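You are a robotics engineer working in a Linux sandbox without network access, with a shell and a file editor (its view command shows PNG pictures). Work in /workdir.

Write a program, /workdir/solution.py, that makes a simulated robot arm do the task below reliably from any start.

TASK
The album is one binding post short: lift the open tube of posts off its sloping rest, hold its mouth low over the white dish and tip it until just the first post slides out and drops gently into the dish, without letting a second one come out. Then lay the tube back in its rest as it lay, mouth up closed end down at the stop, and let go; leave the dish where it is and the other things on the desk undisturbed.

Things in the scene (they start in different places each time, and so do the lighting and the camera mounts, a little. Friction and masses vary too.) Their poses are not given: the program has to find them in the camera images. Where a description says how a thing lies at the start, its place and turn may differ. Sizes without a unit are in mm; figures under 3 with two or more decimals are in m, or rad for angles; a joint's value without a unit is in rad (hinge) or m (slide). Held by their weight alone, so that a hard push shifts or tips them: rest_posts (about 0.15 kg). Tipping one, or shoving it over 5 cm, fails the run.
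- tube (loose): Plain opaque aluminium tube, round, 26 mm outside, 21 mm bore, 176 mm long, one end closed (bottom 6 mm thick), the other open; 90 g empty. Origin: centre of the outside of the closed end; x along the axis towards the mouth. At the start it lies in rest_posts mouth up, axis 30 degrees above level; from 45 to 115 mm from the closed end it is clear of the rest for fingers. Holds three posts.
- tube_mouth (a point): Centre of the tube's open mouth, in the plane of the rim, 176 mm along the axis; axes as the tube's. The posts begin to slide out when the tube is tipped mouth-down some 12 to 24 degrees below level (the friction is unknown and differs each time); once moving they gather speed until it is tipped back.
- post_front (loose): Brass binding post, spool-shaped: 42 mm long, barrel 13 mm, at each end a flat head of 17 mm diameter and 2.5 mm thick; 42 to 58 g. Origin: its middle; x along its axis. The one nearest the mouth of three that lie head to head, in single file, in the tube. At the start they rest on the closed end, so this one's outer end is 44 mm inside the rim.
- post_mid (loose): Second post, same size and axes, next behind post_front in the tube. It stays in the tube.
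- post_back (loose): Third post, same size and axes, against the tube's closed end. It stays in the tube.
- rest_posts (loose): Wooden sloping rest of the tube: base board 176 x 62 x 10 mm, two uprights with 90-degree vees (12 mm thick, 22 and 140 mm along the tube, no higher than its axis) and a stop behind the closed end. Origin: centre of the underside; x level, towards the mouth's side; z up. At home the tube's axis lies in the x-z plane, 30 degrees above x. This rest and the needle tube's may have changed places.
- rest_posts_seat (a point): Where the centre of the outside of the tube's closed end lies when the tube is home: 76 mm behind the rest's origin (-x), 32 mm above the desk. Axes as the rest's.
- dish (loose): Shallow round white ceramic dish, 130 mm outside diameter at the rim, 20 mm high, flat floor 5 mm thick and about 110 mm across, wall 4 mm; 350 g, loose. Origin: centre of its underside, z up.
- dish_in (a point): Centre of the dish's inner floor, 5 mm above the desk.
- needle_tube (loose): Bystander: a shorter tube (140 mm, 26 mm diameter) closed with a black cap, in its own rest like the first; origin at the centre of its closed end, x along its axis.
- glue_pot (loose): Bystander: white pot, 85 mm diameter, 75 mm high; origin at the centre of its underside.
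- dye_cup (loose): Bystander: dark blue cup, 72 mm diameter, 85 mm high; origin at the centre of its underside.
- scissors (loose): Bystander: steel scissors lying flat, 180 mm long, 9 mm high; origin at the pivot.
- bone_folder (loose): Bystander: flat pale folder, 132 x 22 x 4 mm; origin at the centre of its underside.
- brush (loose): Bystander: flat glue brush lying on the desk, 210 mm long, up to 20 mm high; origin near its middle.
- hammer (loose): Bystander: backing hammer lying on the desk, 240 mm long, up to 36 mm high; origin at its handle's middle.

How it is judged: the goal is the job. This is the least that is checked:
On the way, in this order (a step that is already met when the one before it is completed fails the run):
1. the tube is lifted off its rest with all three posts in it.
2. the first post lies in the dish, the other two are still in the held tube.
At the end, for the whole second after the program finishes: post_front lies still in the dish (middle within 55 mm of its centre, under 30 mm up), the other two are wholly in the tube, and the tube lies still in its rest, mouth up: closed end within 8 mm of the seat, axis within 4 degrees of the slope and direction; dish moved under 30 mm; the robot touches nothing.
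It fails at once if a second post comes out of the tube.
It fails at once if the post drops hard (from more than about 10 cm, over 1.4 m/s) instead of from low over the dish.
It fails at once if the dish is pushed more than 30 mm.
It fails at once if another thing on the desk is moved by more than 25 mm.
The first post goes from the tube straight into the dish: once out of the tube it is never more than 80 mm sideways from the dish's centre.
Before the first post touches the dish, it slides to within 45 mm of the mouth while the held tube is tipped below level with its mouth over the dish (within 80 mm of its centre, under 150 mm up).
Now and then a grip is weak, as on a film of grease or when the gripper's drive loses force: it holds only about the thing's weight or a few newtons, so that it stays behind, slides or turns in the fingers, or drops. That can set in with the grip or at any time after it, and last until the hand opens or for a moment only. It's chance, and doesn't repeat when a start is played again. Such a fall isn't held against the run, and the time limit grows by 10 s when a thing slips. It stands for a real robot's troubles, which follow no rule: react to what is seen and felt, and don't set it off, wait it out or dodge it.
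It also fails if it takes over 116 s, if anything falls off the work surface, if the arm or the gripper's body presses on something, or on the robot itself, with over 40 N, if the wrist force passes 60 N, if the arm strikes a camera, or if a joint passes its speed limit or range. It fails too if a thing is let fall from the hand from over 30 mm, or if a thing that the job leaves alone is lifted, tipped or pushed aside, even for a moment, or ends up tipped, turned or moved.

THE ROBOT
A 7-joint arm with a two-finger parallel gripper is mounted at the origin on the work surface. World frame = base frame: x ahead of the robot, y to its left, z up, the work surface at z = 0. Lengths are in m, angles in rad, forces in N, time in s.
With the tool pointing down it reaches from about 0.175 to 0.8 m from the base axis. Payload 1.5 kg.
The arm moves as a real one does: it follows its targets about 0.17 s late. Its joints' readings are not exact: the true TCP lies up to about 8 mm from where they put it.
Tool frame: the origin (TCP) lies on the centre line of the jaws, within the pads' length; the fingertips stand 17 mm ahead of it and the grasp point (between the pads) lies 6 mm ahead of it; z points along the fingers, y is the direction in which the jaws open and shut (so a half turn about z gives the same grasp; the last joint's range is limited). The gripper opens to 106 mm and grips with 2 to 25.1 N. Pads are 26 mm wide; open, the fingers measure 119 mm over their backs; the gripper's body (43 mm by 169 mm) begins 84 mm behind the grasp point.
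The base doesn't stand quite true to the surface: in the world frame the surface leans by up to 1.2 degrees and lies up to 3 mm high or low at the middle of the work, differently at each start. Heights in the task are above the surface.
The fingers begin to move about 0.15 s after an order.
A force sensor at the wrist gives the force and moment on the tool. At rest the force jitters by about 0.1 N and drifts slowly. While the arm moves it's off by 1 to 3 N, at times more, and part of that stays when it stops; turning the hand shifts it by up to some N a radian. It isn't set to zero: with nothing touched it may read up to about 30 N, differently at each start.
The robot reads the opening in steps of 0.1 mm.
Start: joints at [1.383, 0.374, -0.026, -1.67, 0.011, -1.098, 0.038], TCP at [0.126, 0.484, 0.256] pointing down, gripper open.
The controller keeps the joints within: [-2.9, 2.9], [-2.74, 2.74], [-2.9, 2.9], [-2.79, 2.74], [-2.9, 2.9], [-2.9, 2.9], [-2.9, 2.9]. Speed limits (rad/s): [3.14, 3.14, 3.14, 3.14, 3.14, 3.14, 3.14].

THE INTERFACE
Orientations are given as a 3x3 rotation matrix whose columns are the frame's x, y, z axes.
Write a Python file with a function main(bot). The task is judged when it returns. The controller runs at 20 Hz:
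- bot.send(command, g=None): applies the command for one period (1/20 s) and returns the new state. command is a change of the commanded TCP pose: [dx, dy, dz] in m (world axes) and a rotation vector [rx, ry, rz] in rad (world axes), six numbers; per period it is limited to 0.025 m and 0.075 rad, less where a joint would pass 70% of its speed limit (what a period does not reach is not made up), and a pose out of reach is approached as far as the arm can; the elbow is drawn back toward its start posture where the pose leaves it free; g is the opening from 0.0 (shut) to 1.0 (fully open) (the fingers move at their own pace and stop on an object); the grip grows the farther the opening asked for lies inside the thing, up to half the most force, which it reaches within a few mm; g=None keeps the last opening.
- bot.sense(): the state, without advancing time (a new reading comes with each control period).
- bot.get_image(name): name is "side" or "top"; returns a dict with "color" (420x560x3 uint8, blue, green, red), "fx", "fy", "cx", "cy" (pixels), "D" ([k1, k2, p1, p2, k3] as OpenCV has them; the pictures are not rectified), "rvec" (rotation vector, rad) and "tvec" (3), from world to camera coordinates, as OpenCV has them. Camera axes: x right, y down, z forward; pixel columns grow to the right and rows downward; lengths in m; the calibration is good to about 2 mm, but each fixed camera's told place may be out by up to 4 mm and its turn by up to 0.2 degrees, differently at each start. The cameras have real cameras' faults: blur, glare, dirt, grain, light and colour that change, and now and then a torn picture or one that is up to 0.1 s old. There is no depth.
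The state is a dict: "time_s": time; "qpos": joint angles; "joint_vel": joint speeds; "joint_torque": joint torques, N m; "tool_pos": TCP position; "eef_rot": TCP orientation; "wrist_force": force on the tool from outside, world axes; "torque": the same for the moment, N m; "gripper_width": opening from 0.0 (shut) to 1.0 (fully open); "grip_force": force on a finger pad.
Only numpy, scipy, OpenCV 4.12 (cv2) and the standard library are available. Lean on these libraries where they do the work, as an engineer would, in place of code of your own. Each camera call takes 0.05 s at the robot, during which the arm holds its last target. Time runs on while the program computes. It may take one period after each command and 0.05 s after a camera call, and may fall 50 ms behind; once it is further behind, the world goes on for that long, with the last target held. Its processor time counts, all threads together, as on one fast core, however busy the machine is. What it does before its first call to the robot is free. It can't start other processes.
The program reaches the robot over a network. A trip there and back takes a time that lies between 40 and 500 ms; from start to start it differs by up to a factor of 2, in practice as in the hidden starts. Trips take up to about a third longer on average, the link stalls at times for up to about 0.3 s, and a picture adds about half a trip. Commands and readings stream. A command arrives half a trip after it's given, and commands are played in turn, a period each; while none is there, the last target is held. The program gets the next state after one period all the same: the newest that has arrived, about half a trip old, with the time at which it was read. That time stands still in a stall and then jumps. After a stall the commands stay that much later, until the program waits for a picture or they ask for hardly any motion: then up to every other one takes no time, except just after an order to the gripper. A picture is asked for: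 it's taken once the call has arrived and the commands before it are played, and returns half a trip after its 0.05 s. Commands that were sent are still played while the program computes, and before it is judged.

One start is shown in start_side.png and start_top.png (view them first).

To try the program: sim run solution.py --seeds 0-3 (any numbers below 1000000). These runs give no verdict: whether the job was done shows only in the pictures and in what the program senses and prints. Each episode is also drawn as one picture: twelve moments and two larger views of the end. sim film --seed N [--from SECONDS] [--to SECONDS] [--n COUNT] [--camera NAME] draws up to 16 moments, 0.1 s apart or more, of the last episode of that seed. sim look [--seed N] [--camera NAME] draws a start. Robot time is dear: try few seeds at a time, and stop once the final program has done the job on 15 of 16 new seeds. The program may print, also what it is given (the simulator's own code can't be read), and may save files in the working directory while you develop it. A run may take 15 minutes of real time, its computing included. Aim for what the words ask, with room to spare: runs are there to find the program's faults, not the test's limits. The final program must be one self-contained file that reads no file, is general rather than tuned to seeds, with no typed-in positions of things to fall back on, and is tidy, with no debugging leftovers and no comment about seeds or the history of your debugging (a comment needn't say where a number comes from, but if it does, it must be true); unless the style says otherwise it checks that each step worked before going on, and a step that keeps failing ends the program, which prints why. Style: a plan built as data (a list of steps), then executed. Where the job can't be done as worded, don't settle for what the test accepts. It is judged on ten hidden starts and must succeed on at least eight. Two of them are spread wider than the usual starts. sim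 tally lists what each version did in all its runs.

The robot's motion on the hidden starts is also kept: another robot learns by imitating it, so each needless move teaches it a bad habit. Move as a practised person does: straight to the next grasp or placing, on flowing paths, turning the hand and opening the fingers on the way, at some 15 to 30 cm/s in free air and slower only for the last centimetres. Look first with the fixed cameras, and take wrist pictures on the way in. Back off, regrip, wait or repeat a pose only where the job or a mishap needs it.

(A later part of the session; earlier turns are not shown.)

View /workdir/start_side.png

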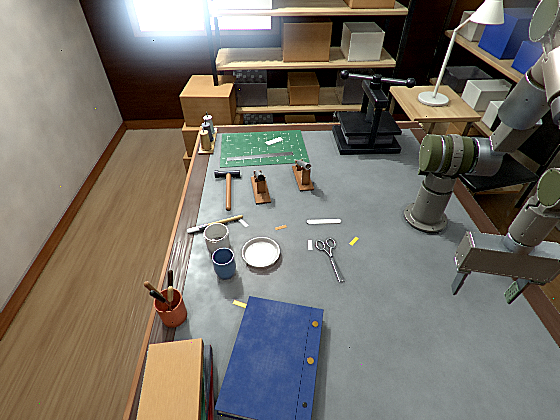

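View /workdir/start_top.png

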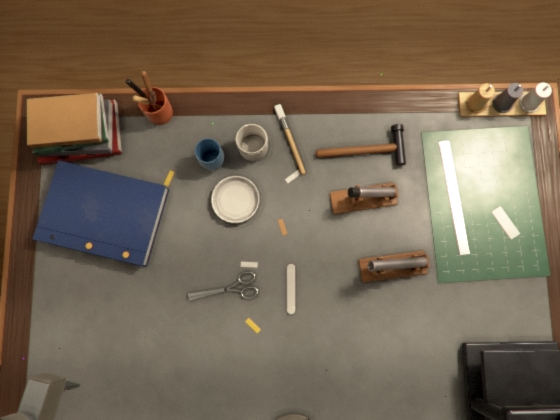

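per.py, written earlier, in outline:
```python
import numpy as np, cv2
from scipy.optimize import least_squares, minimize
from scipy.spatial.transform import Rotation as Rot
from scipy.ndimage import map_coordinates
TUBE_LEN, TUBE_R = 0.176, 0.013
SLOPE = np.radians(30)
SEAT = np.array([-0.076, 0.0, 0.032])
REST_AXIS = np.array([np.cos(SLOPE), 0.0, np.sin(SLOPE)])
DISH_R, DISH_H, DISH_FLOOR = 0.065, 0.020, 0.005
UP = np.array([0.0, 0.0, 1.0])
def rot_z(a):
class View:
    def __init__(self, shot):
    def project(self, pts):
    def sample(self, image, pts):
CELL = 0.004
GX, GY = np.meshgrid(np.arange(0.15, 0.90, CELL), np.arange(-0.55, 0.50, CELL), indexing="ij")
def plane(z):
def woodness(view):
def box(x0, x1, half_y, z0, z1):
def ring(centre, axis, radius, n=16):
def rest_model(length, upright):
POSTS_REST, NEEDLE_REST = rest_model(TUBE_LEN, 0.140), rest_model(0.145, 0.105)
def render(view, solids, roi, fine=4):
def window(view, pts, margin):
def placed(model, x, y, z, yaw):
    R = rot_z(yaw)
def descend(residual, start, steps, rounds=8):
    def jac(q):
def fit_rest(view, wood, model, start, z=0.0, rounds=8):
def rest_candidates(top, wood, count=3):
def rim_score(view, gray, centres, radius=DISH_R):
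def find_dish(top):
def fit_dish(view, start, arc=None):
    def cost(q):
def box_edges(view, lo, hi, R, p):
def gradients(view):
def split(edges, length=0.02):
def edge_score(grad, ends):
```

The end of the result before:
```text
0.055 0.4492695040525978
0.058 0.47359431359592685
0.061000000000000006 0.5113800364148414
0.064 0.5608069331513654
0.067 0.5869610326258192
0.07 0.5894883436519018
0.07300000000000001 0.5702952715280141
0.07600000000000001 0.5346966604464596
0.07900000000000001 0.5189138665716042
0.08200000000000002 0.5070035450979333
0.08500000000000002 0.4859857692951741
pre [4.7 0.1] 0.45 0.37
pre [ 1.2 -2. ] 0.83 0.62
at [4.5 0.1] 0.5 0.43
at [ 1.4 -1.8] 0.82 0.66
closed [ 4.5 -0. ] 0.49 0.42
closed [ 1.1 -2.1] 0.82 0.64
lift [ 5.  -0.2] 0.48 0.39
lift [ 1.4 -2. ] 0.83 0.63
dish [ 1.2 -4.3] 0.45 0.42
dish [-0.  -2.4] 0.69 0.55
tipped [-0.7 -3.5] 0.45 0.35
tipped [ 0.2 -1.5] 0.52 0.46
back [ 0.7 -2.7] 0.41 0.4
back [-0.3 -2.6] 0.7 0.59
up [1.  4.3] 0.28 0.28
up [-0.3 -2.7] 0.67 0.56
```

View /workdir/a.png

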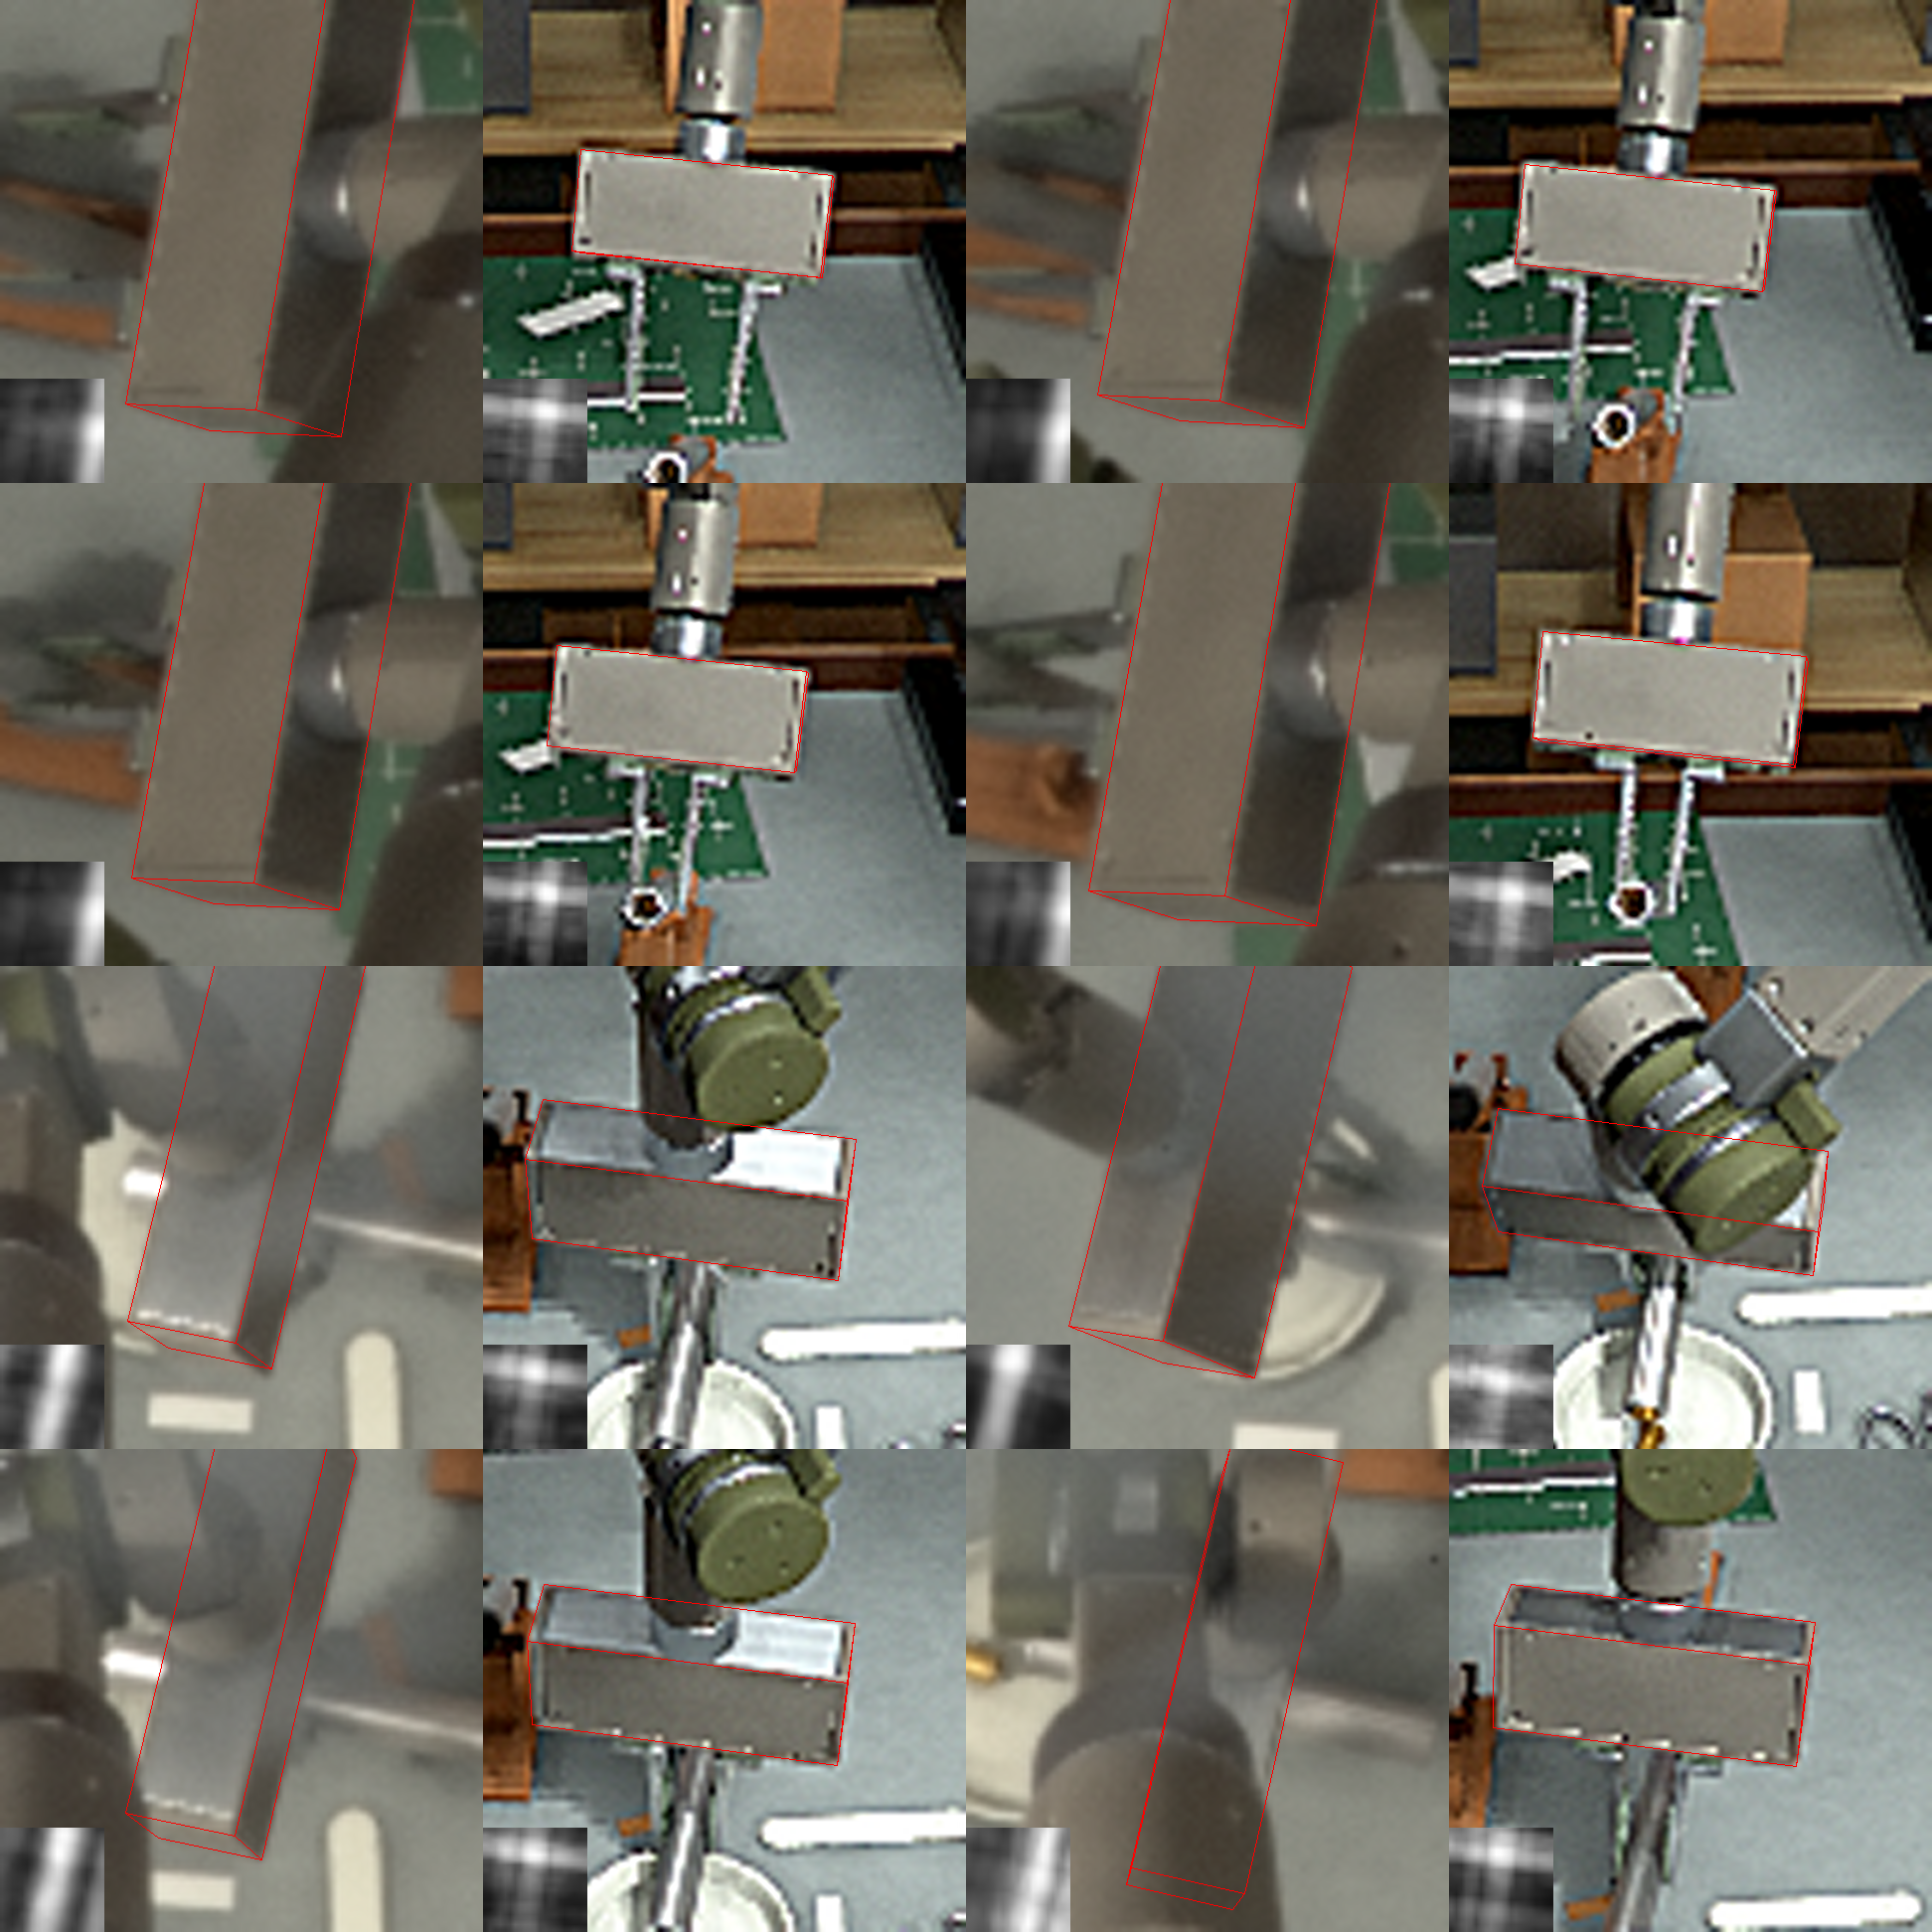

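```bash
cd /workdir; cat > t5.py <<'E'
from per import *
import pickle,sys,glob
d=pickle.load(open('data/e_4574.pkl','rb')); T=[]
def rect(v,s,b,plane_axis,off):
    a,z=np.meshgrid(np.arange(-.1,.1,.00025),np.arange(-.18,.04,.00025)); P=np.zeros(a.shape+(3,)); P[...,2]=z;P[...,1-plane_axis]=a;P[...,plane_axis]=off
    uv=(v.project(P@s['eef_rot'].T+s['tool_pos'])+b).astype(np.float32); im=cv2.remap(v.img,uv,None,cv2.INTER_CUBIC).clip(0,255).astype(np.uint8)
    return im
def mark(im):
    for z in(-.155,-.086,.017): cv2.line(im,(0,int((z+.18)*4000)),(800,int((z+.18)*4000)),(0,0,255))
    cv2.line(im,(400,0),(400,880),(0,0,255)); return im
tag,a,b,s=d['ims'][1]; v=View(b)
E=box_edges(v,(-.0215,-.0845,-.155),(.0215,.0845,-.086),s['eef_rot'],s['tool_pos']); sh=shift_fit(v,gradients(v),E)[0]; print(sh)
T.append(mark(rect(v,s,sh,0,.013)))
A=[]
for f in sorted(glob.glob('data/g_*')):
    g=pickle.load(open(f,'rb')); v=View(g['ims'][1][1]); s=g['s']
    E=box_edges(v,(-.0215,-.0845,-.155),(.0215,.0845,-.086),s['eef_rot'],s['tool_pos']); sh,q,_,_=shift_fit(v,gradients(v),E,7); print(sh,q)
    A.append(rect(v,s,sh,0,.0))
T.append(mark(np.mean(A,0).astype(np.uint8)))
cv2.imwrite('a.png',np.hstack(T))
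E
python3 t5.py
```

View /workdir/a.png

```text
[0.8 0.2]
[-2.6  0.3] 0.6053693816594484
[-2.7 -1. ] 0.5413991033140596
[-5.3  1.7] 0.6024800910055094
[-3.7 -0.3] 0.6403369951651705
[-3.8 -0.2] 0.5975465159664498
[-2.1  0.8] 0.5921701562253399
[-2.   1.2] 0.6006454776258153
[-3.6  1. ] 0.5946536668863324
[-3.  -0.5] 0.5931880253283901
[-2.8 -2.2] 0.6738469670257239
[-1.1  0.8] 0.6378210220525329
[-4.3 -1.4] 0.6620559394072627
[-2.3 -0.5] 0.623777518315512
[-2.2 -1.2] 0.6007496518073032
[-3.5 -0.3] 0.5778094474831141
[-1.9  1.1] 0.5565370605924095
```

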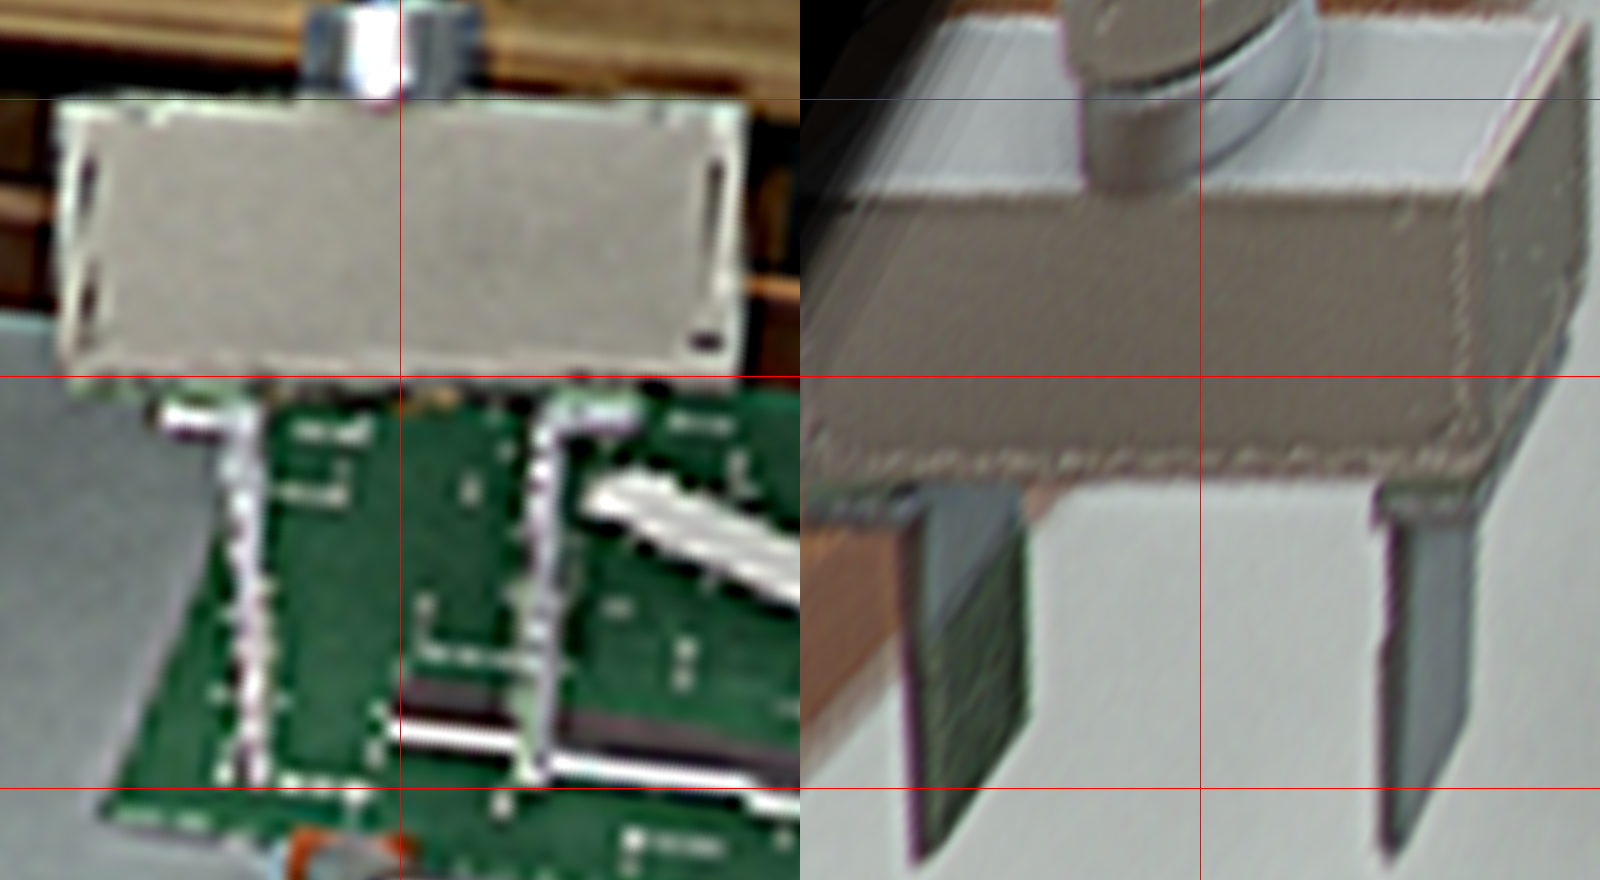

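```bash
cd /workdir; cat > vis.py <<'E'
import cv2
import numpy as np
from scipy.optimize import least_squares
from scipy.spatial.transform import Rotation

cv2.setNumThreads(1)
deg = np.radians

# Sizes of the things, in m.
TUBE_LEN, TUBE_R, BORE_R, POST_LEN = 0.176, 0.013, 0.0105, 0.042
SLOPE = deg(30)
SEAT = np.array([-0.076, 0.0, 0.032])
REST_AXIS = np.array([np.cos(SLOPE), 0.0, np.sin(SLOPE)])
DISH_R, DISH_H, FLOOR_R, FLOOR_H = 0.065, 0.020, 0.055, 0.005
POT_R, POT_H, CUP_R, CUP_H = 0.0425, 0.075, 0.036, 0.085
BODY = np.array([[-0.0215, -0.0845, -0.155], [0.0215, 0.0845, -0.086]])  # gripper's housing, tool frame
UP = np.array([0.0, 0.0, 1.0])


class StepFailed(Exception):
    """A step did not have the effect it should have."""


# ---------------------------------------------------------------- geometry

def turn(yaw, pitch=0.0, roll=0.0):
    """Frame whose x axis heads along yaw and rises by pitch."""
    return Rotation.from_euler("ZYX", [yaw, -pitch, roll]).as_matrix()


def box(x0, x1, half_y, z0, z1):
    return np.array([[x, y, z] for x in (x0, x1) for y in (-half_y, half_y) for z in (z0, z1)])


def ring(centre, axis, radius, n=16):
    u = np.cross(axis, [0.6, 0.8, 0.01])
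    u /= np.linalg.norm(u)
    a = np.linspace(0, 2 * np.pi, n, endpoint=False)[:, None]
    return centre + radius * (np.cos(a) * u + np.sin(a) * np.cross(axis, u))


def grid(*axes):
    return np.stack(np.meshgrid(*axes, indexing="ij"), -1).reshape(-1, len(axes))


CELL = 0.004
DESK_X, DESK_Y = np.meshgrid(np.arange(0.15, 0.92, CELL), np.arange(-0.55, 0.50, CELL), indexing="ij")


def desk_plane(z):
    return np.stack([DESK_X, DESK_Y, np.full_like(DESK_X, z)], -1)


# ---------------------------------------------------------------- pictures

class View:
    """One picture with its camera model."""

    def __init__(self, shot):
        self.img = shot["color"].astype(np.float32)
        self.focal, self.centre = np.array([shot["fx"], shot["fy"]]), np.array([shot["cx"], shot["cy"]])
        self.distortion = np.ravel(shot["D"])
        self.R = cv2.Rodrigues(np.asarray(shot["rvec"], float))[0]
        self.eye = -self.R.T @ np.ravel(shot["tvec"])

    def project(self, points):
        """Pixels of world points of any array shape (cv2.projectPoints is too slow for whole grids)."""
        c = (np.asarray(points) - self.eye) @ self.R.T
        x, y = c[..., 0] / c[..., 2], c[..., 1] / c[..., 2]
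        k1, k2, p1, p2, k3 = self.distortion
        r2 = x * x + y * y
        k = 1 + r2 * (k1 + r2 * (k2 + r2 * k3))
        u = x * k + 2 * p1 * x * y + p2 * (r2 + 2 * x * x)
        v = y * k + 2 * p2 * x * y + p1 * (r2 + 2 * y * y)
        return np.stack([u, v], -1) * self.focal + self.centre

    def sample(self, image, points):
        return cv2.remap(image, np.float32(self.project(points)), None, cv2.INTER_LINEAR,
                         borderMode=cv2.BORDER_REPLICATE)

    def across(self, point):
        """Two unit vectors square to the line of sight: to the picture's right, and down it."""
        ray = (point - self.eye) / np.linalg.norm(point - self.eye)
        right = np.cross(self.R[1], ray)
        right /= np.linalg.norm(right)
        return np.array([right, np.cross(ray, right)])

    def window(self, points, margin):
        uv, size = self.project(points), np.array(self.img.shape[1::-1])
        lo = np.clip(uv.min(0) - margin, 0, size - 2).astype(int)
        hi = np.clip(uv.max(0) + margin, lo + 2, size).astype(int)
        return np.s_[lo[1]:hi[1], lo[0]:hi[0]]

    def render(self, solids, window, fine=4):
        """Paint convex solids, given as (corner points, shade), one over the other."""
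        rows, cols = window
        size = (cols.stop - cols.start, rows.stop - rows.start)
        canvas = np.zeros((size[1] * fine, size[0] * fine), np.uint8)
        for points, shade in solids:
            uv = (self.project(points) - (cols.start, rows.start) + 0.5) * fine - 0.5
            cv2.fillConvexPoly(canvas, cv2.convexHull(np.int32(np.round(uv * 16))), int(255 * shade), shift=4)
        small = cv2.resize(canvas, size, interpolation=cv2.INTER_AREA)
        return cv2.GaussianBlur(np.float32(small) / 255, (0, 0), 0.8)

    def redness(self):
        """Wood's colour against the grey desk, whatever the brightness."""
        b, g, r = cv2.split(cv2.GaussianBlur(self.img, (0, 0), 0.6))
        red = (r - 0.5 * (g + b)) / (r + g + b + 20)
        return red - np.median(self.sample(red, desk_plane(0)[::3, ::3]))

    def gradients(self):
        smooth = np.sqrt(cv2.GaussianBlur(self.img, (0, 0), 0.6) + 8)
        return [cv2.Sobel(smooth, -1, *order, scale=1 / 8) for order in ((1, 0), (0, 1))]


def best_shift(view, point, score, reach=0.020):
    """The shift square to the line of sight at which score(shifts) peaks, and the peak."""
    axes, best = view.across(point), np.zeros(3)
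    for span, step in ((reach, 0.00125), (0.00125, 0.00025)):
        k = np.arange(-span, span + step / 2, step)
        shifts = best + grid(k, k) @ axes
        values = score(shifts)
        best = shifts[values.argmax()]
    return best, values.max()


# ---------------------------------------------------------------- the rests

def rest_model(length, upright, is_open, P=(0.044,0.016,0.019,0.002,0.004,0.0,0.7)):
    """Solids of a rest with its tube, shaded 1 where they look like wood."""
    stop = box(-0.008, 0.0, P[1], -0.020, P[0]-0.032) @ turn(0, SLOPE).T + SEAT
    solids = [(box(-0.088, 0.088, 0.031, 0, 0.010), 1), (stop, 1)]
    for s in (0.022, upright):
        x, _, z = SEAT + s * REST_AXIS
        solids.append((box(x + P[5], x + P[5]+0.012, P[2], 0, z - P[4]), 1))
    mouth = SEAT + length * REST_AXIS
    solids.append((np.vstack([ring(SEAT, REST_AXIS, TUBE_R), ring(mouth, REST_AXIS, TUBE_R)]), 0))
    return solids


POSTS_REST, NEEDLE_REST = rest_model(TUBE_LEN, 0.140, True), rest_model(0.145, 0.105, False)


def placed(model, pose):
    R = turn(pose[2])
    return [(points @ R.T + (pose[0], pose[1], 0), shade) for points, shade in model]


def rest_candidates(top, red, count):
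    """Poses (x, y, yaw) of board-sized wooden patches with bare desk along both flanks."""
    flat = top.sample(np.clip(red / 0.12, 0, 1), desk_plane(0.010))
    k = np.arange(-28, 29) * CELL
    kx, ky = np.meshgrid(k, k, indexing="ij")
    yaws, scores = deg(np.arange(0, 180, 7.5)), []
    for yaw in yaws:
        u, v = kx * np.cos(yaw) + ky * np.sin(yaw), ky * np.cos(yaw) - kx * np.sin(yaw)
        inner = (abs(u) < 0.088) & (abs(v) < 0.031)
        outer = (abs(u) < 0.104) & (abs(v) < 0.047) & ~inner
        board, left, right = (cv2.filter2D(flat, -1, np.float32(m / m.sum()))
                              for m in (inner, outer & (v > 0), outer & (v < 0)))
        scores.append(board - np.maximum(left, right))
    best, which = np.max(scores, 0), np.argmax(scores, 0)
    best[np.hypot(DESK_X, DESK_Y) > 0.82] = -1
    found = []
    for _ in range(count):
        i = np.unravel_index(best.argmax(), best.shape)
        yaw, dx, dy = yaws[which[i]], DESK_X - DESK_X[i], DESK_Y - DESK_Y[i]
        found.append(np.array([DESK_X[i], DESK_Y[i], yaw]))
        best[(abs(dx * np.cos(yaw) + dy * np.sin(yaw)) < 0.15) & (abs(dy * np.cos(yaw) - dx * np.sin(yaw)) < 0.05)] = -1
    return found


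def fit_rest(view, red, model, start, dbg=None):
    """Move the model until its rendering matches the wood in the picture. Returns pose and match, 1 at best."""
    outline = [(points, 1) for points, _ in placed(POSTS_REST, start)]
    window = view.window(np.vstack([points for points, _ in outline]), 8)
    inside = view.render(outline, window)
    near = cv2.dilate(np.uint8(inside > 0.5), np.ones((9, 9), np.uint8)) > 0
    if not near.any():
        return start, 0.0
    ground = np.median(red[window][inside < 0.1])
    level = max(np.percentile(red[window][inside > 0.3], 70) - ground, 0.05)
    seen = np.clip(((red[window] - ground) / level - 0.15) / 0.7, 0, 1)
    unit = np.array([0.001, 0.001, 0.015])

    def misfit(q):
        drawn=view.render(placed(model, start + q * unit), window)
        if dbg is not None: dbg[:]=[drawn,seen]
        return (drawn - seen)[near]

    def jacobian(q):
        return np.stack([(misfit(q + e) - misfit(q - e)) / 2 for e in np.eye(3)], 1)

    fit = least_squares(misfit, np.zeros(3), jacobian, x_scale=4.0, max_nfev=8, xtol=1e-2, ftol=1e-3)
    return start + fit.x * unit, 1 - 2 * fit.cost / max(np.sum(seen[near] ** 2), 1)


def find_rests(top):
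    """Poses of the rest with the long open tube and of the one with the short capped tube."""
    red, fits = top.redness(), []
    for start in rest_candidates(top, red, 3):
        ways = [[fit_rest(top, red, model, start + (0, 0, flip)) for model in (POSTS_REST, NEEDLE_REST)]
                for flip in (0, -np.pi)]
        fits.append(max(ways, key=lambda way: max(match for _, match in way)))
    pairs = [(a[0], b[1]) for a in fits for b in fits if a is not b]
    (posts, match), (needles, _) = max(pairs, key=lambda pair: pair[0][1] + pair[1][1])
    print(np.array([[f[0][1],f[1][1]] for f in fits]).ravel())
    if match < 0.75:
        raise StepFailed("the tube's rest is not to be seen")
    return fit_rest(top, red, POSTS_REST, posts)[0], needles


# ---------------------------------------------------------------- round things

def find_round(top, image, radius, height):
    """Centre of the rim of this size that stands out best as lighter in image, and the share of it that does."""
    flat = top.sample(image, desk_plane(height))
    score = np.zeros_like(flat)
    for dx, dy, _ in ring(np.zeros(3), UP, 1 / CELL, 32):
        inner, outer = (cv2.warpAffine(flat, np.float32([[1, 0, -r * dy], [0, 1, -r * dx]]), flat.shape[::-1],
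                                       borderMode=cv2.BORDER_REPLICATE) for r in (radius - 0.003, radius + 0.005))
        score += np.clip((inner - outer) / 0.1, -1, 1) / 32
    i = np.unravel_index(score.argmax(), score.shape)
    return np.array([DESK_X[i], DESK_Y[i], height]), score[i]


def fit_dish(view, start):
    """Centre of the dish's rim as this view has it, and the rim's contrast, 1 at best."""
    gray = cv2.GaussianBlur(view.img.mean(2), (0, 0), 0.5)
    inner, outer = (ring(start, UP, r, 48) for r in (DISH_R - 0.002, DISH_R + 0.003))

    def contrast(shifts):
        step = view.sample(gray, inner + shifts[:, None]) - view.sample(gray, outer + shifts[:, None])
        return np.tanh(step / 80).mean(1)

    shift, quality = best_shift(view, start, contrast, 0.015)
    return start + shift, quality
E
cat > t6.py <<'E'
from vis import *
import pickle,glob,time,sys
np.set_printoptions(precision=3,suppress=True,linewidth=200)
T=[];U=[];S=[]
for f in sorted(glob.glob('data/g_*')):
    d=pickle.load(open(f,'rb')); top,side=View(d['ims'][0][1]),View(d['ims'][1][1])
    t0=time.time(); P,N=find_rests(top); row=[]
    for v in(top,side):
        dbg=[]; p,q=fit_rest(v,v.redness(),POSTS_REST,P); p,q=fit_rest(v,v.redness(),POSTS_REST,p,dbg); S.append((v,v.redness(),p))
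        row.append(cv2.resize(cv2.getRectSubPix(np.uint8(np.dstack([dbg[0],dbg[1],dbg[1]])*255),(90,90) if v is top else (60,60),(dbg[0].shape[1]/2,dbg[0].shape[0]/2)),(240,240),interpolation=cv2.INTER_CUBIC))
    lg=np.log(cv2.GaussianBlur(top.img,(0,0),.7)+10)
    D,s=find_round(top,lg.mean(2),DISH_R,DISH_H); D,q1=fit_dish(top,D); Ds,q2=fit_dish(side,D)
    pot=find_round(top,lg.mean(2),POT_R,POT_H); cup=find_round(top,lg[...,0]-lg[...,2],CUP_R,CUP_H)
    print('   ',P,(p-P)*1e3,round(q,2),'dish',D,(Ds-D)*1e3,np.array([s,q1,q2]),pot[0][:2],cup[0][:2],np.array([pot[1],cup[1],time.time()-t0]))
    T.append(np.hstack(row))
    c=side.project(Ds).round(); im=cv2.resize(cv2.getRectSubPix(side.img,(60,40),tuple(c)),None,fx=8,fy=8,interpolation=cv2.INTER_CUBIC).clip(0,255).astype(np.uint8)
    cv2.polylines(im,[np.int32((side.project(ring(Ds,UP,DISH_R,48))-c+(30,20))*8)],True,(0,0,255)); U.append(im)
cv2.imwrite('a.png',np.vstack([np.hstack(X[i:i+4]) for X in(T,U) for i in range(0,16,4)]))
P0=np.array((0.044,0.016,0.019,0.002,0.004,0.0,0.7))
for k in(0,1,2,4,5):
    o=[]
    for dl in(-.006,-.003,0,.003,.006):
        P=P0.copy();P[k]+=dl; m=rest_model(TUBE_LEN,.14,True,P); o.append(np.array([fit_rest(v,r,m,p)[1] for v,r,p in S]).reshape(-1,2).mean(0))
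    print(k,np.round(np.array(o).T*1000))
E
python3 t6.py
```

View /workdir/a.png

```text
[0.862 0.961 0.962 0.892 0.601 0.575]
    [ 0.576 -0.235  1.76 ] [  2.105  -8.675 -17.005] 0.92 dish [0.643 0.095 0.02 ] [ 3.376 -1.774  1.664] [1.    0.754 0.707] [0.782 0.114] [0.766 0.226] [0.936 0.997 0.556]
[0.921 0.955 0.976 0.898 0.519 0.497]
    [ 0.502 -0.257  1.353] [-4.982  0.369 10.004] 0.94 dish [0.553 0.126 0.02 ] [-6.053 -1.386  1.583] [1.    0.505 0.779] [0.794 0.082] [0.79  0.282] [0.966 1.    0.755]
[0.842 0.931 0.965 0.907 0.655 0.637]
    [ 0.548 -0.204  1.348] [ 2.337  8.133 29.073] 0.92 dish [0.542 0.183 0.02 ] [ 0.603  2.362 -1.819] [1.    0.664 0.851] [0.746 0.074] [0.714 0.23 ] [1.    1.    0.845]
[0.918 0.958 0.963 0.883 0.535 0.454]
    [ 0.461 -0.075  1.38 ] [ 3.009 -3.385  4.855] 0.91 dish [0.504 0.099 0.02 ] [ 3.061  0.547 -0.944] [0.986 0.559 0.769] [0.746 0.09 ] [0.75  0.262] [0.974 0.994 0.768]
[0.973 0.933 0.863 0.958 0.496 0.475]
    [ 0.667 -0.145  1.463] [ 2.09   1.51  25.069] 0.9 dish [0.564 0.147 0.021] [ 0.266  0.177 -0.151] [1.    0.742 0.342] [0.778 0.106] [0.718 0.21 ] [1.    1.    0.612]
[0.837 0.941 0.969 0.912 0.59  0.577]
    [ 0.654 -0.151  1.609] [-1.181 -0.609  5.45 ] 0.94 dish [0.558 0.085 0.02 ] [-0.392  1.856 -1.704] [0.891 0.514 0.74 ] [0.746 0.074] [0.762 0.254] [0.987 0.884 0.503]
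[0.836 0.925 0.978 0.922 0.553 0.501]
    [ 0.666 -0.094  1.632] [ 0.259 -1.157  1.897] 0.92 dish [0.455 0.094 0.02 ] [ 0.504  0.123 -0.209] [1.    0.578 0.725] [0.778 0.09 ] [0.754 0.23 ] [0.949 0.995 0.482]
[0.85  0.944 0.925 0.864 0.564 0.537]
    [ 0.609 -0.086  1.683] [-3.28   7.782  2.829] 0.9 dish [0.479 0.082 0.02 ] [-3.132  4.015 -3.104] [1.    0.739 0.8  ] [0.798 0.138] [0.734 0.238] [0.952 1.    0.671]
[0.975 0.916 0.839 0.934 0.575 0.558]
    [ 0.567 -0.168  1.444] [ 2.696 -1.345 16.145] 0.91 dish [0.675 0.13  0.019] [ 0.857 -1.574  1.337] [0.998 0.648 0.748] [0.806 0.07 ] [0.75  0.226] [0.815 0.95  0.717]
[0.922 0.96  0.977 0.89  0.513 0.423]
    [ 0.485 -0.129  1.693] [ -3.222  -7.872 -17.354] 0.92 dish [0.47  0.133 0.02 ] [-2.167 -1.812  1.893] [1.    0.593 0.675] [0.738 0.074] [0.758 0.254] [0.956 0.999 0.806]
[0.896 0.946 0.972 0.891 0.6   0.556]
    [ 0.549 -0.229  1.406] [-0.919  5.211  6.12 ] 0.93 dish [0.597 0.091 0.02 ] [-1.697  3.085 -2.582] [1.    0.7   0.805] [0.778 0.078] [0.73  0.238] [0.985 0.999 0.628]
[0.917 0.964 0.888 0.741 0.475 0.504]
    [ 0.407 -0.113  1.373] [ 8.926 -0.803 -8.061] 0.93 dish [0.561 0.163 0.02 ] [ 8.42   1.181 -1.423] [0.996 0.618 0.551] [0.786 0.114] [0.742 0.238] [0.9   0.947 0.506]
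[0.853 0.953 0.609 0.559 0.586 0.58 ]
Traceback (most recent call last):
  File "/workdir/t6.py", line 7, in <module>
    t0=time.time(); P,N=find_rests(top); row=[]
                        ~~~~~~~~~~^^^^^
  File "/workdir/vis.py", line 209, in find_rests
    raise StepFailed("the tube's rest is not to be seen")
vis.StepFailed: the tube's rest is not to be seen
```

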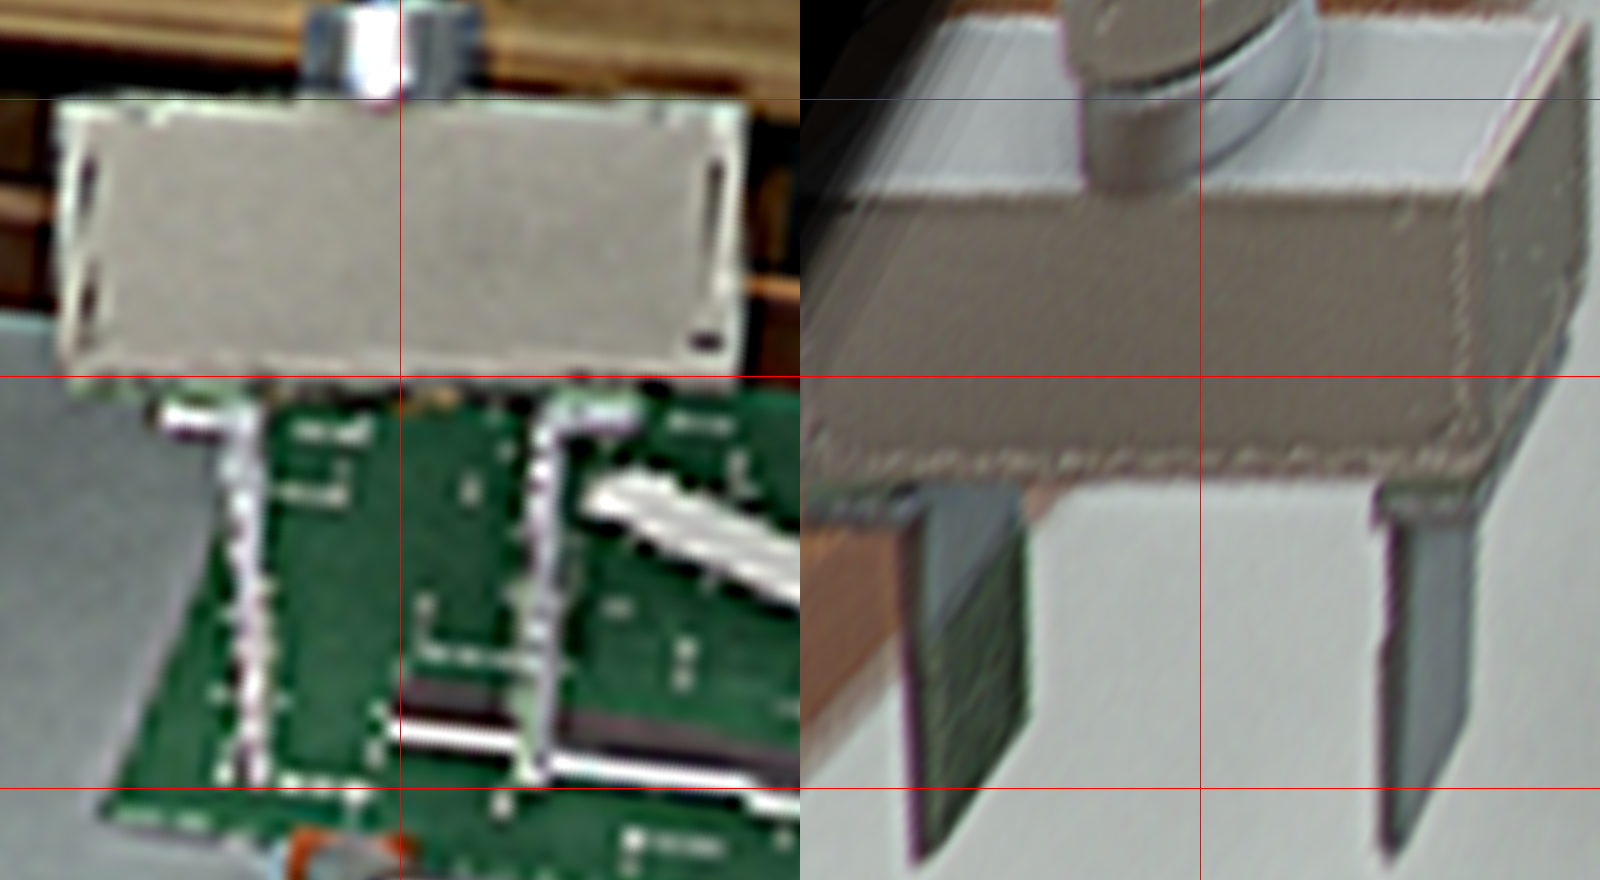

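```bash
cd /workdir; cat > t7.py <<'E'
from vis import *
import pickle,glob
T=[]
for f in sorted(glob.glob('data/g_*')):
    d=pickle.load(open(f,'rb')); top=View(d['ims'][0][1]); r=top.redness()
    flat=top.sample(r,desk_plane(.01)); im=cv2.cvtColor(cv2.resize(np.uint8(np.clip(flat/.3+.15,0,1)*255),None,fx=1.8,fy=1.8),cv2.COLOR_GRAY2BGR)
    for k,c in enumerate(rest_candidates(top,r,4)): cv2.putText(im,str(k),(int((c[1]+.55)/CELL*1.8),int((c[0]-.15)/CELL*1.8)),0,.6,(0,0,255),2)
    T.append(im)
cv2.imwrite('a.png',np.vstack([np.hstack(T[i:i+4]) for i in range(0,16,4)]))
E
python3 t7.py
```

View /workdir/a.png

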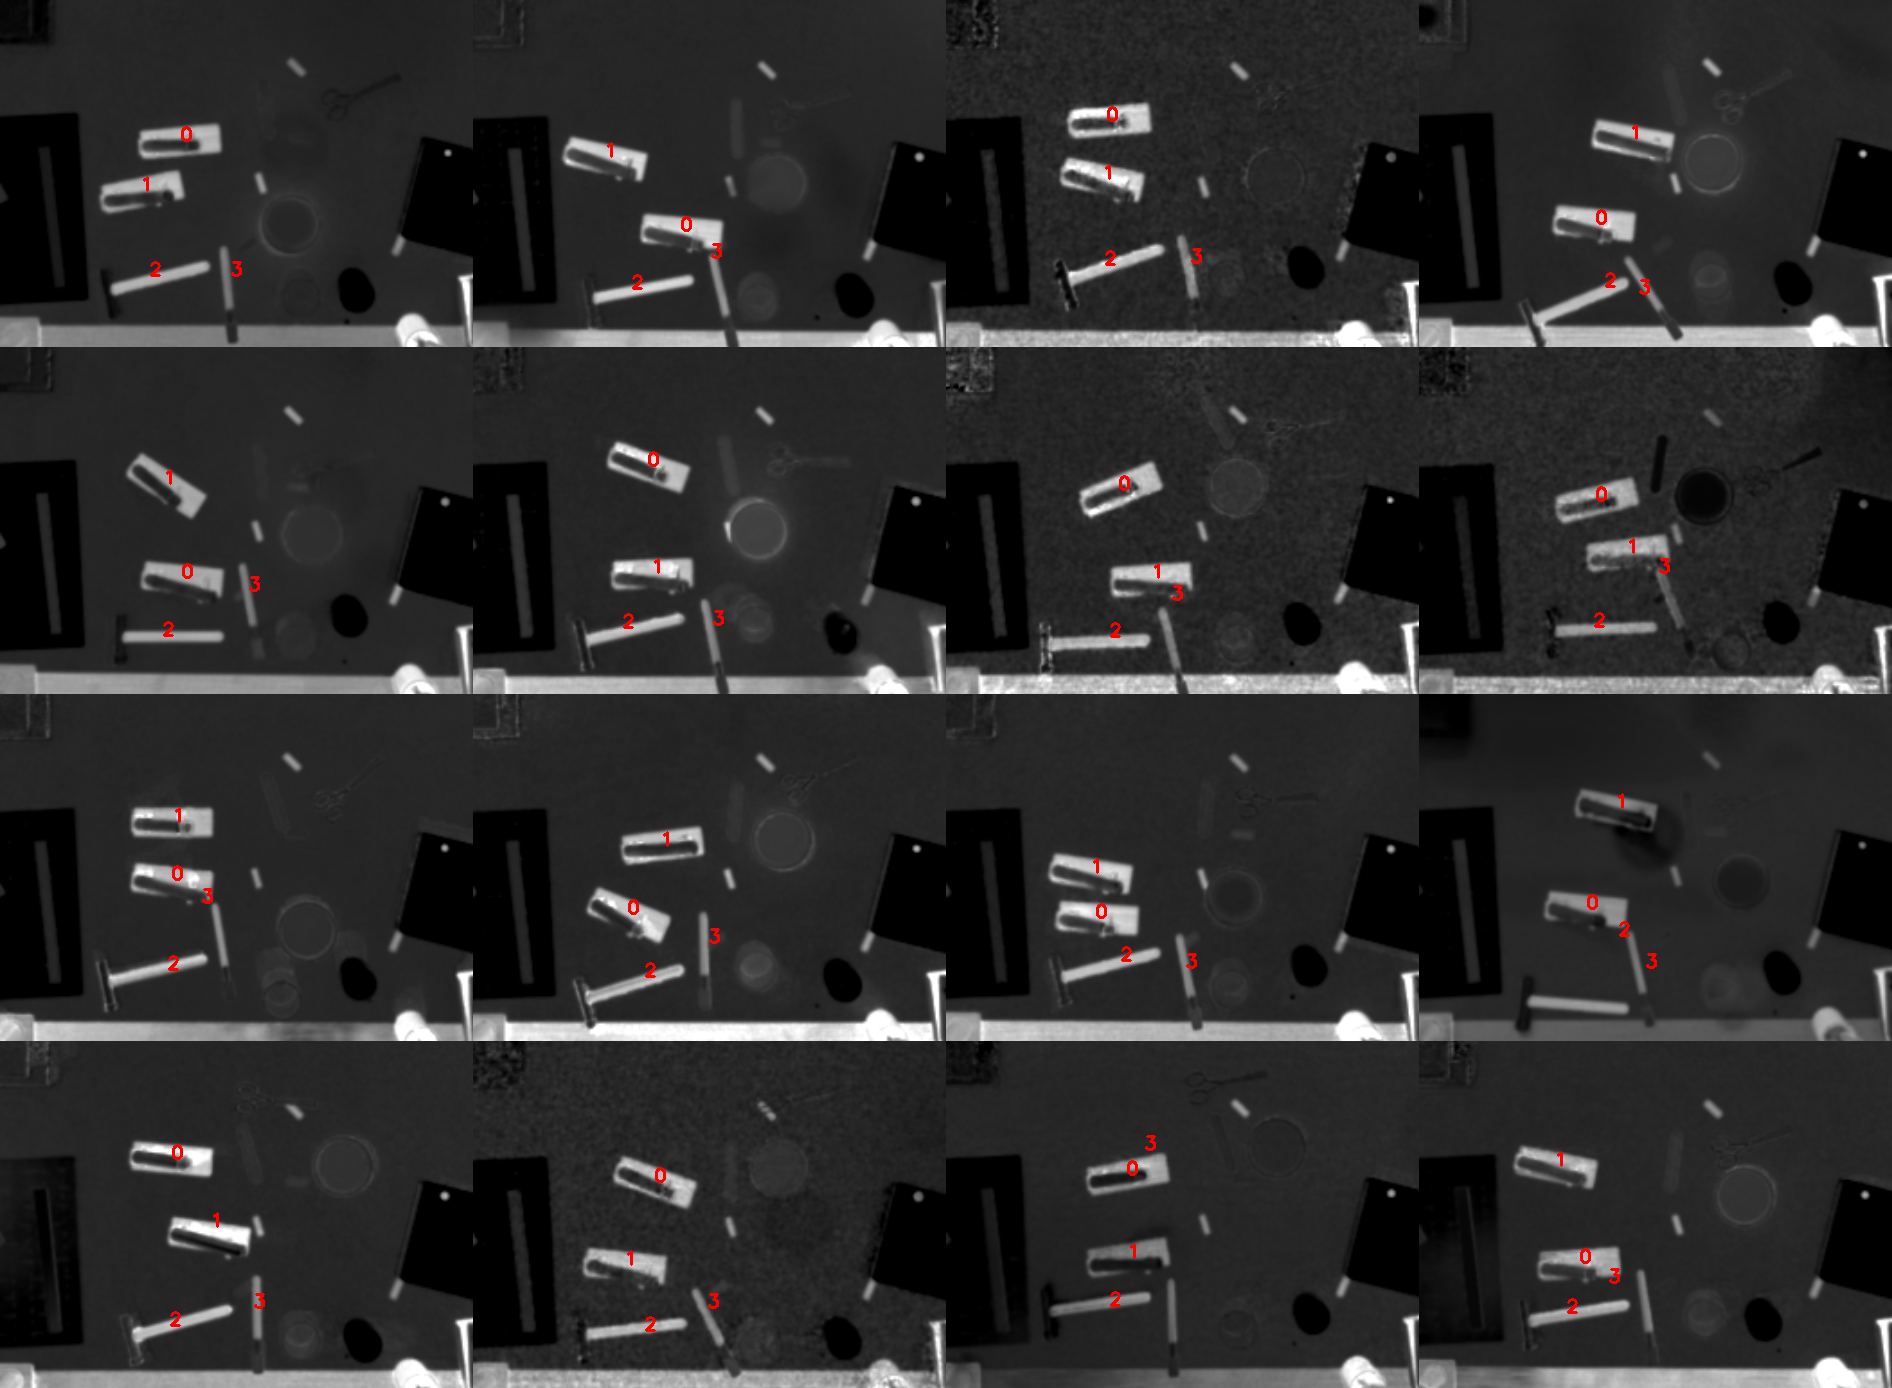

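```bash
cd /workdir; cat > t7.py <<'E'
from vis import *
import pickle,glob
np.set_printoptions(precision=3,suppress=True,linewidth=200)
for f in sorted(glob.glob('data/g_*')):
    d=pickle.load(open(f,'rb')); top=View(d['ims'][0][1]); r=top.redness()
    for c in rest_candidates(top,r,2):
        p,q=fit_rest(top,r,POSTS_REST,c); p2,q2=fit_rest(top,r,POSTS_REST,p); print(c,p2-c,p2-p,np.array([q,q2]))
E
python3 t7.py
```

```text
[ 0.462 -0.15   1.702] [ 0.001 -0.001 -0.041] [0. 0. 0.] [0.862 0.862]
[ 0.574 -0.238  1.833] [ 0.002  0.003 -0.073] [0. 0. 0.] [0.962 0.962]
[ 0.662 -0.09   1.44 ] [0.004 0.003 0.017] [0. 0. 0.] [0.921 0.919]
[ 0.498 -0.258  1.44 ] [ 0.004  0.001 -0.087] [0. 0. 0.] [0.976 0.976]
[ 0.418 -0.194  1.702] [-0.001  0.007 -0.044] [-0.     0.     0.001] [0.842 0.842]
[ 0.546 -0.202  1.44 ] [ 0.002 -0.002 -0.092] [0. 0. 0.] [0.965 0.965]
[ 0.646 -0.158  1.44 ] [ 0.002 -0.003  0.01 ] [0. 0. 0.] [0.918 0.918]
[ 0.458 -0.082  1.44 ] [ 0.003  0.007 -0.06 ] [0. 0. 0.] [0.963 0.965]
[ 0.662 -0.146  1.44 ] [0.005 0.001 0.023] [-0.  0. -0.] [0.973 0.973]
[ 0.454 -0.186  1.047] [ 0.004  0.003 -0.073] [0. 0. 0.] [0.863 0.863]
[ 0.414 -0.162  1.178] [0.001 0.    0.049] [-0.     0.     0.003] [0.837 0.84 ]
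[ 0.65  -0.154  1.702] [ 0.004  0.003 -0.093] [ 0.  0. -0.] [0.969 0.969]
[ 0.466 -0.166  1.963] [-0.     0.003 -0.002] [0. 0. 0.] [0.836 0.836]
[ 0.662 -0.094  1.702] [ 0.004 -0.    -0.07 ] [0. 0. 0.] [0.978 0.978]
[ 0.49  -0.158  1.833] [-0.     0.002 -0.017] [-0.  0. -0.] [0.85 0.85]
[ 0.606 -0.09   1.702] [ 0.003  0.004 -0.019] [0.    0.    0.001] [0.925 0.922]
[ 0.562 -0.17   1.571] [ 0.005  0.002 -0.127] [ 0.  0. -0.] [0.975 0.974]
[ 0.434 -0.166  1.571] [-0.    -0.002 -0.007] [-0.    -0.    -0.001] [0.839 0.841]
[ 0.638 -0.206  1.178] [ 0.004 -0.    -0.022] [0. 0. 0.] [0.922 0.922]
[ 0.486 -0.134  1.702] [-0.001  0.005 -0.008] [0. 0. 0.] [0.977 0.977]
[ 0.646 -0.218  1.44 ] [0.004 0.004 0.031] [0. 0. 0.] [0.896 0.896]
[ 0.546 -0.23   1.44 ] [ 0.003  0.001 -0.033] [ 0.    -0.    -0.002] [0.972 0.972]
[ 0.626 -0.178  1.44 ] [ 0.003 -0.001  0.008] [0. 0. 0.] [0.917 0.917]
[ 0.402 -0.114  1.44 ] [ 0.005  0.001 -0.067] [ 0.     0.    -0.001] [0.888 0.888]
[ 0.41 -0.17  1.44] [0.    0.    0.038] [0. 0. 0.] [0.853 0.853]
[ 0.562 -0.082  1.309] [ 0.02  -0.002  0.093] [ 0.008 -0.003  0.199] [0.306 0.925]
[ 0.462 -0.146  1.178] [ 0.001 -0.002  0.045] [0. 0. 0.] [0.85 0.85]
[ 0.646 -0.214  1.44 ] [0.004 0.001 0.017] [0. 0. 0.] [0.978 0.978]
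[ 0.446 -0.15   1.702] [-0.001  0.003  0.057] [-0.  0.  0.] [0.862 0.862]
[ 0.63  -0.146  1.702] [0.    0.001 0.027] [-0. -0.  0.] [0.975 0.975]
[ 0.642 -0.194  1.702] [ 0.004  0.    -0.089] [ 0.  0. -0.] [0.909 0.909]
[ 0.426 -0.25   1.44 ] [ 0.003  0.003 -0.07 ] [ 0.     0.    -0.001] [0.956 0.956]
```

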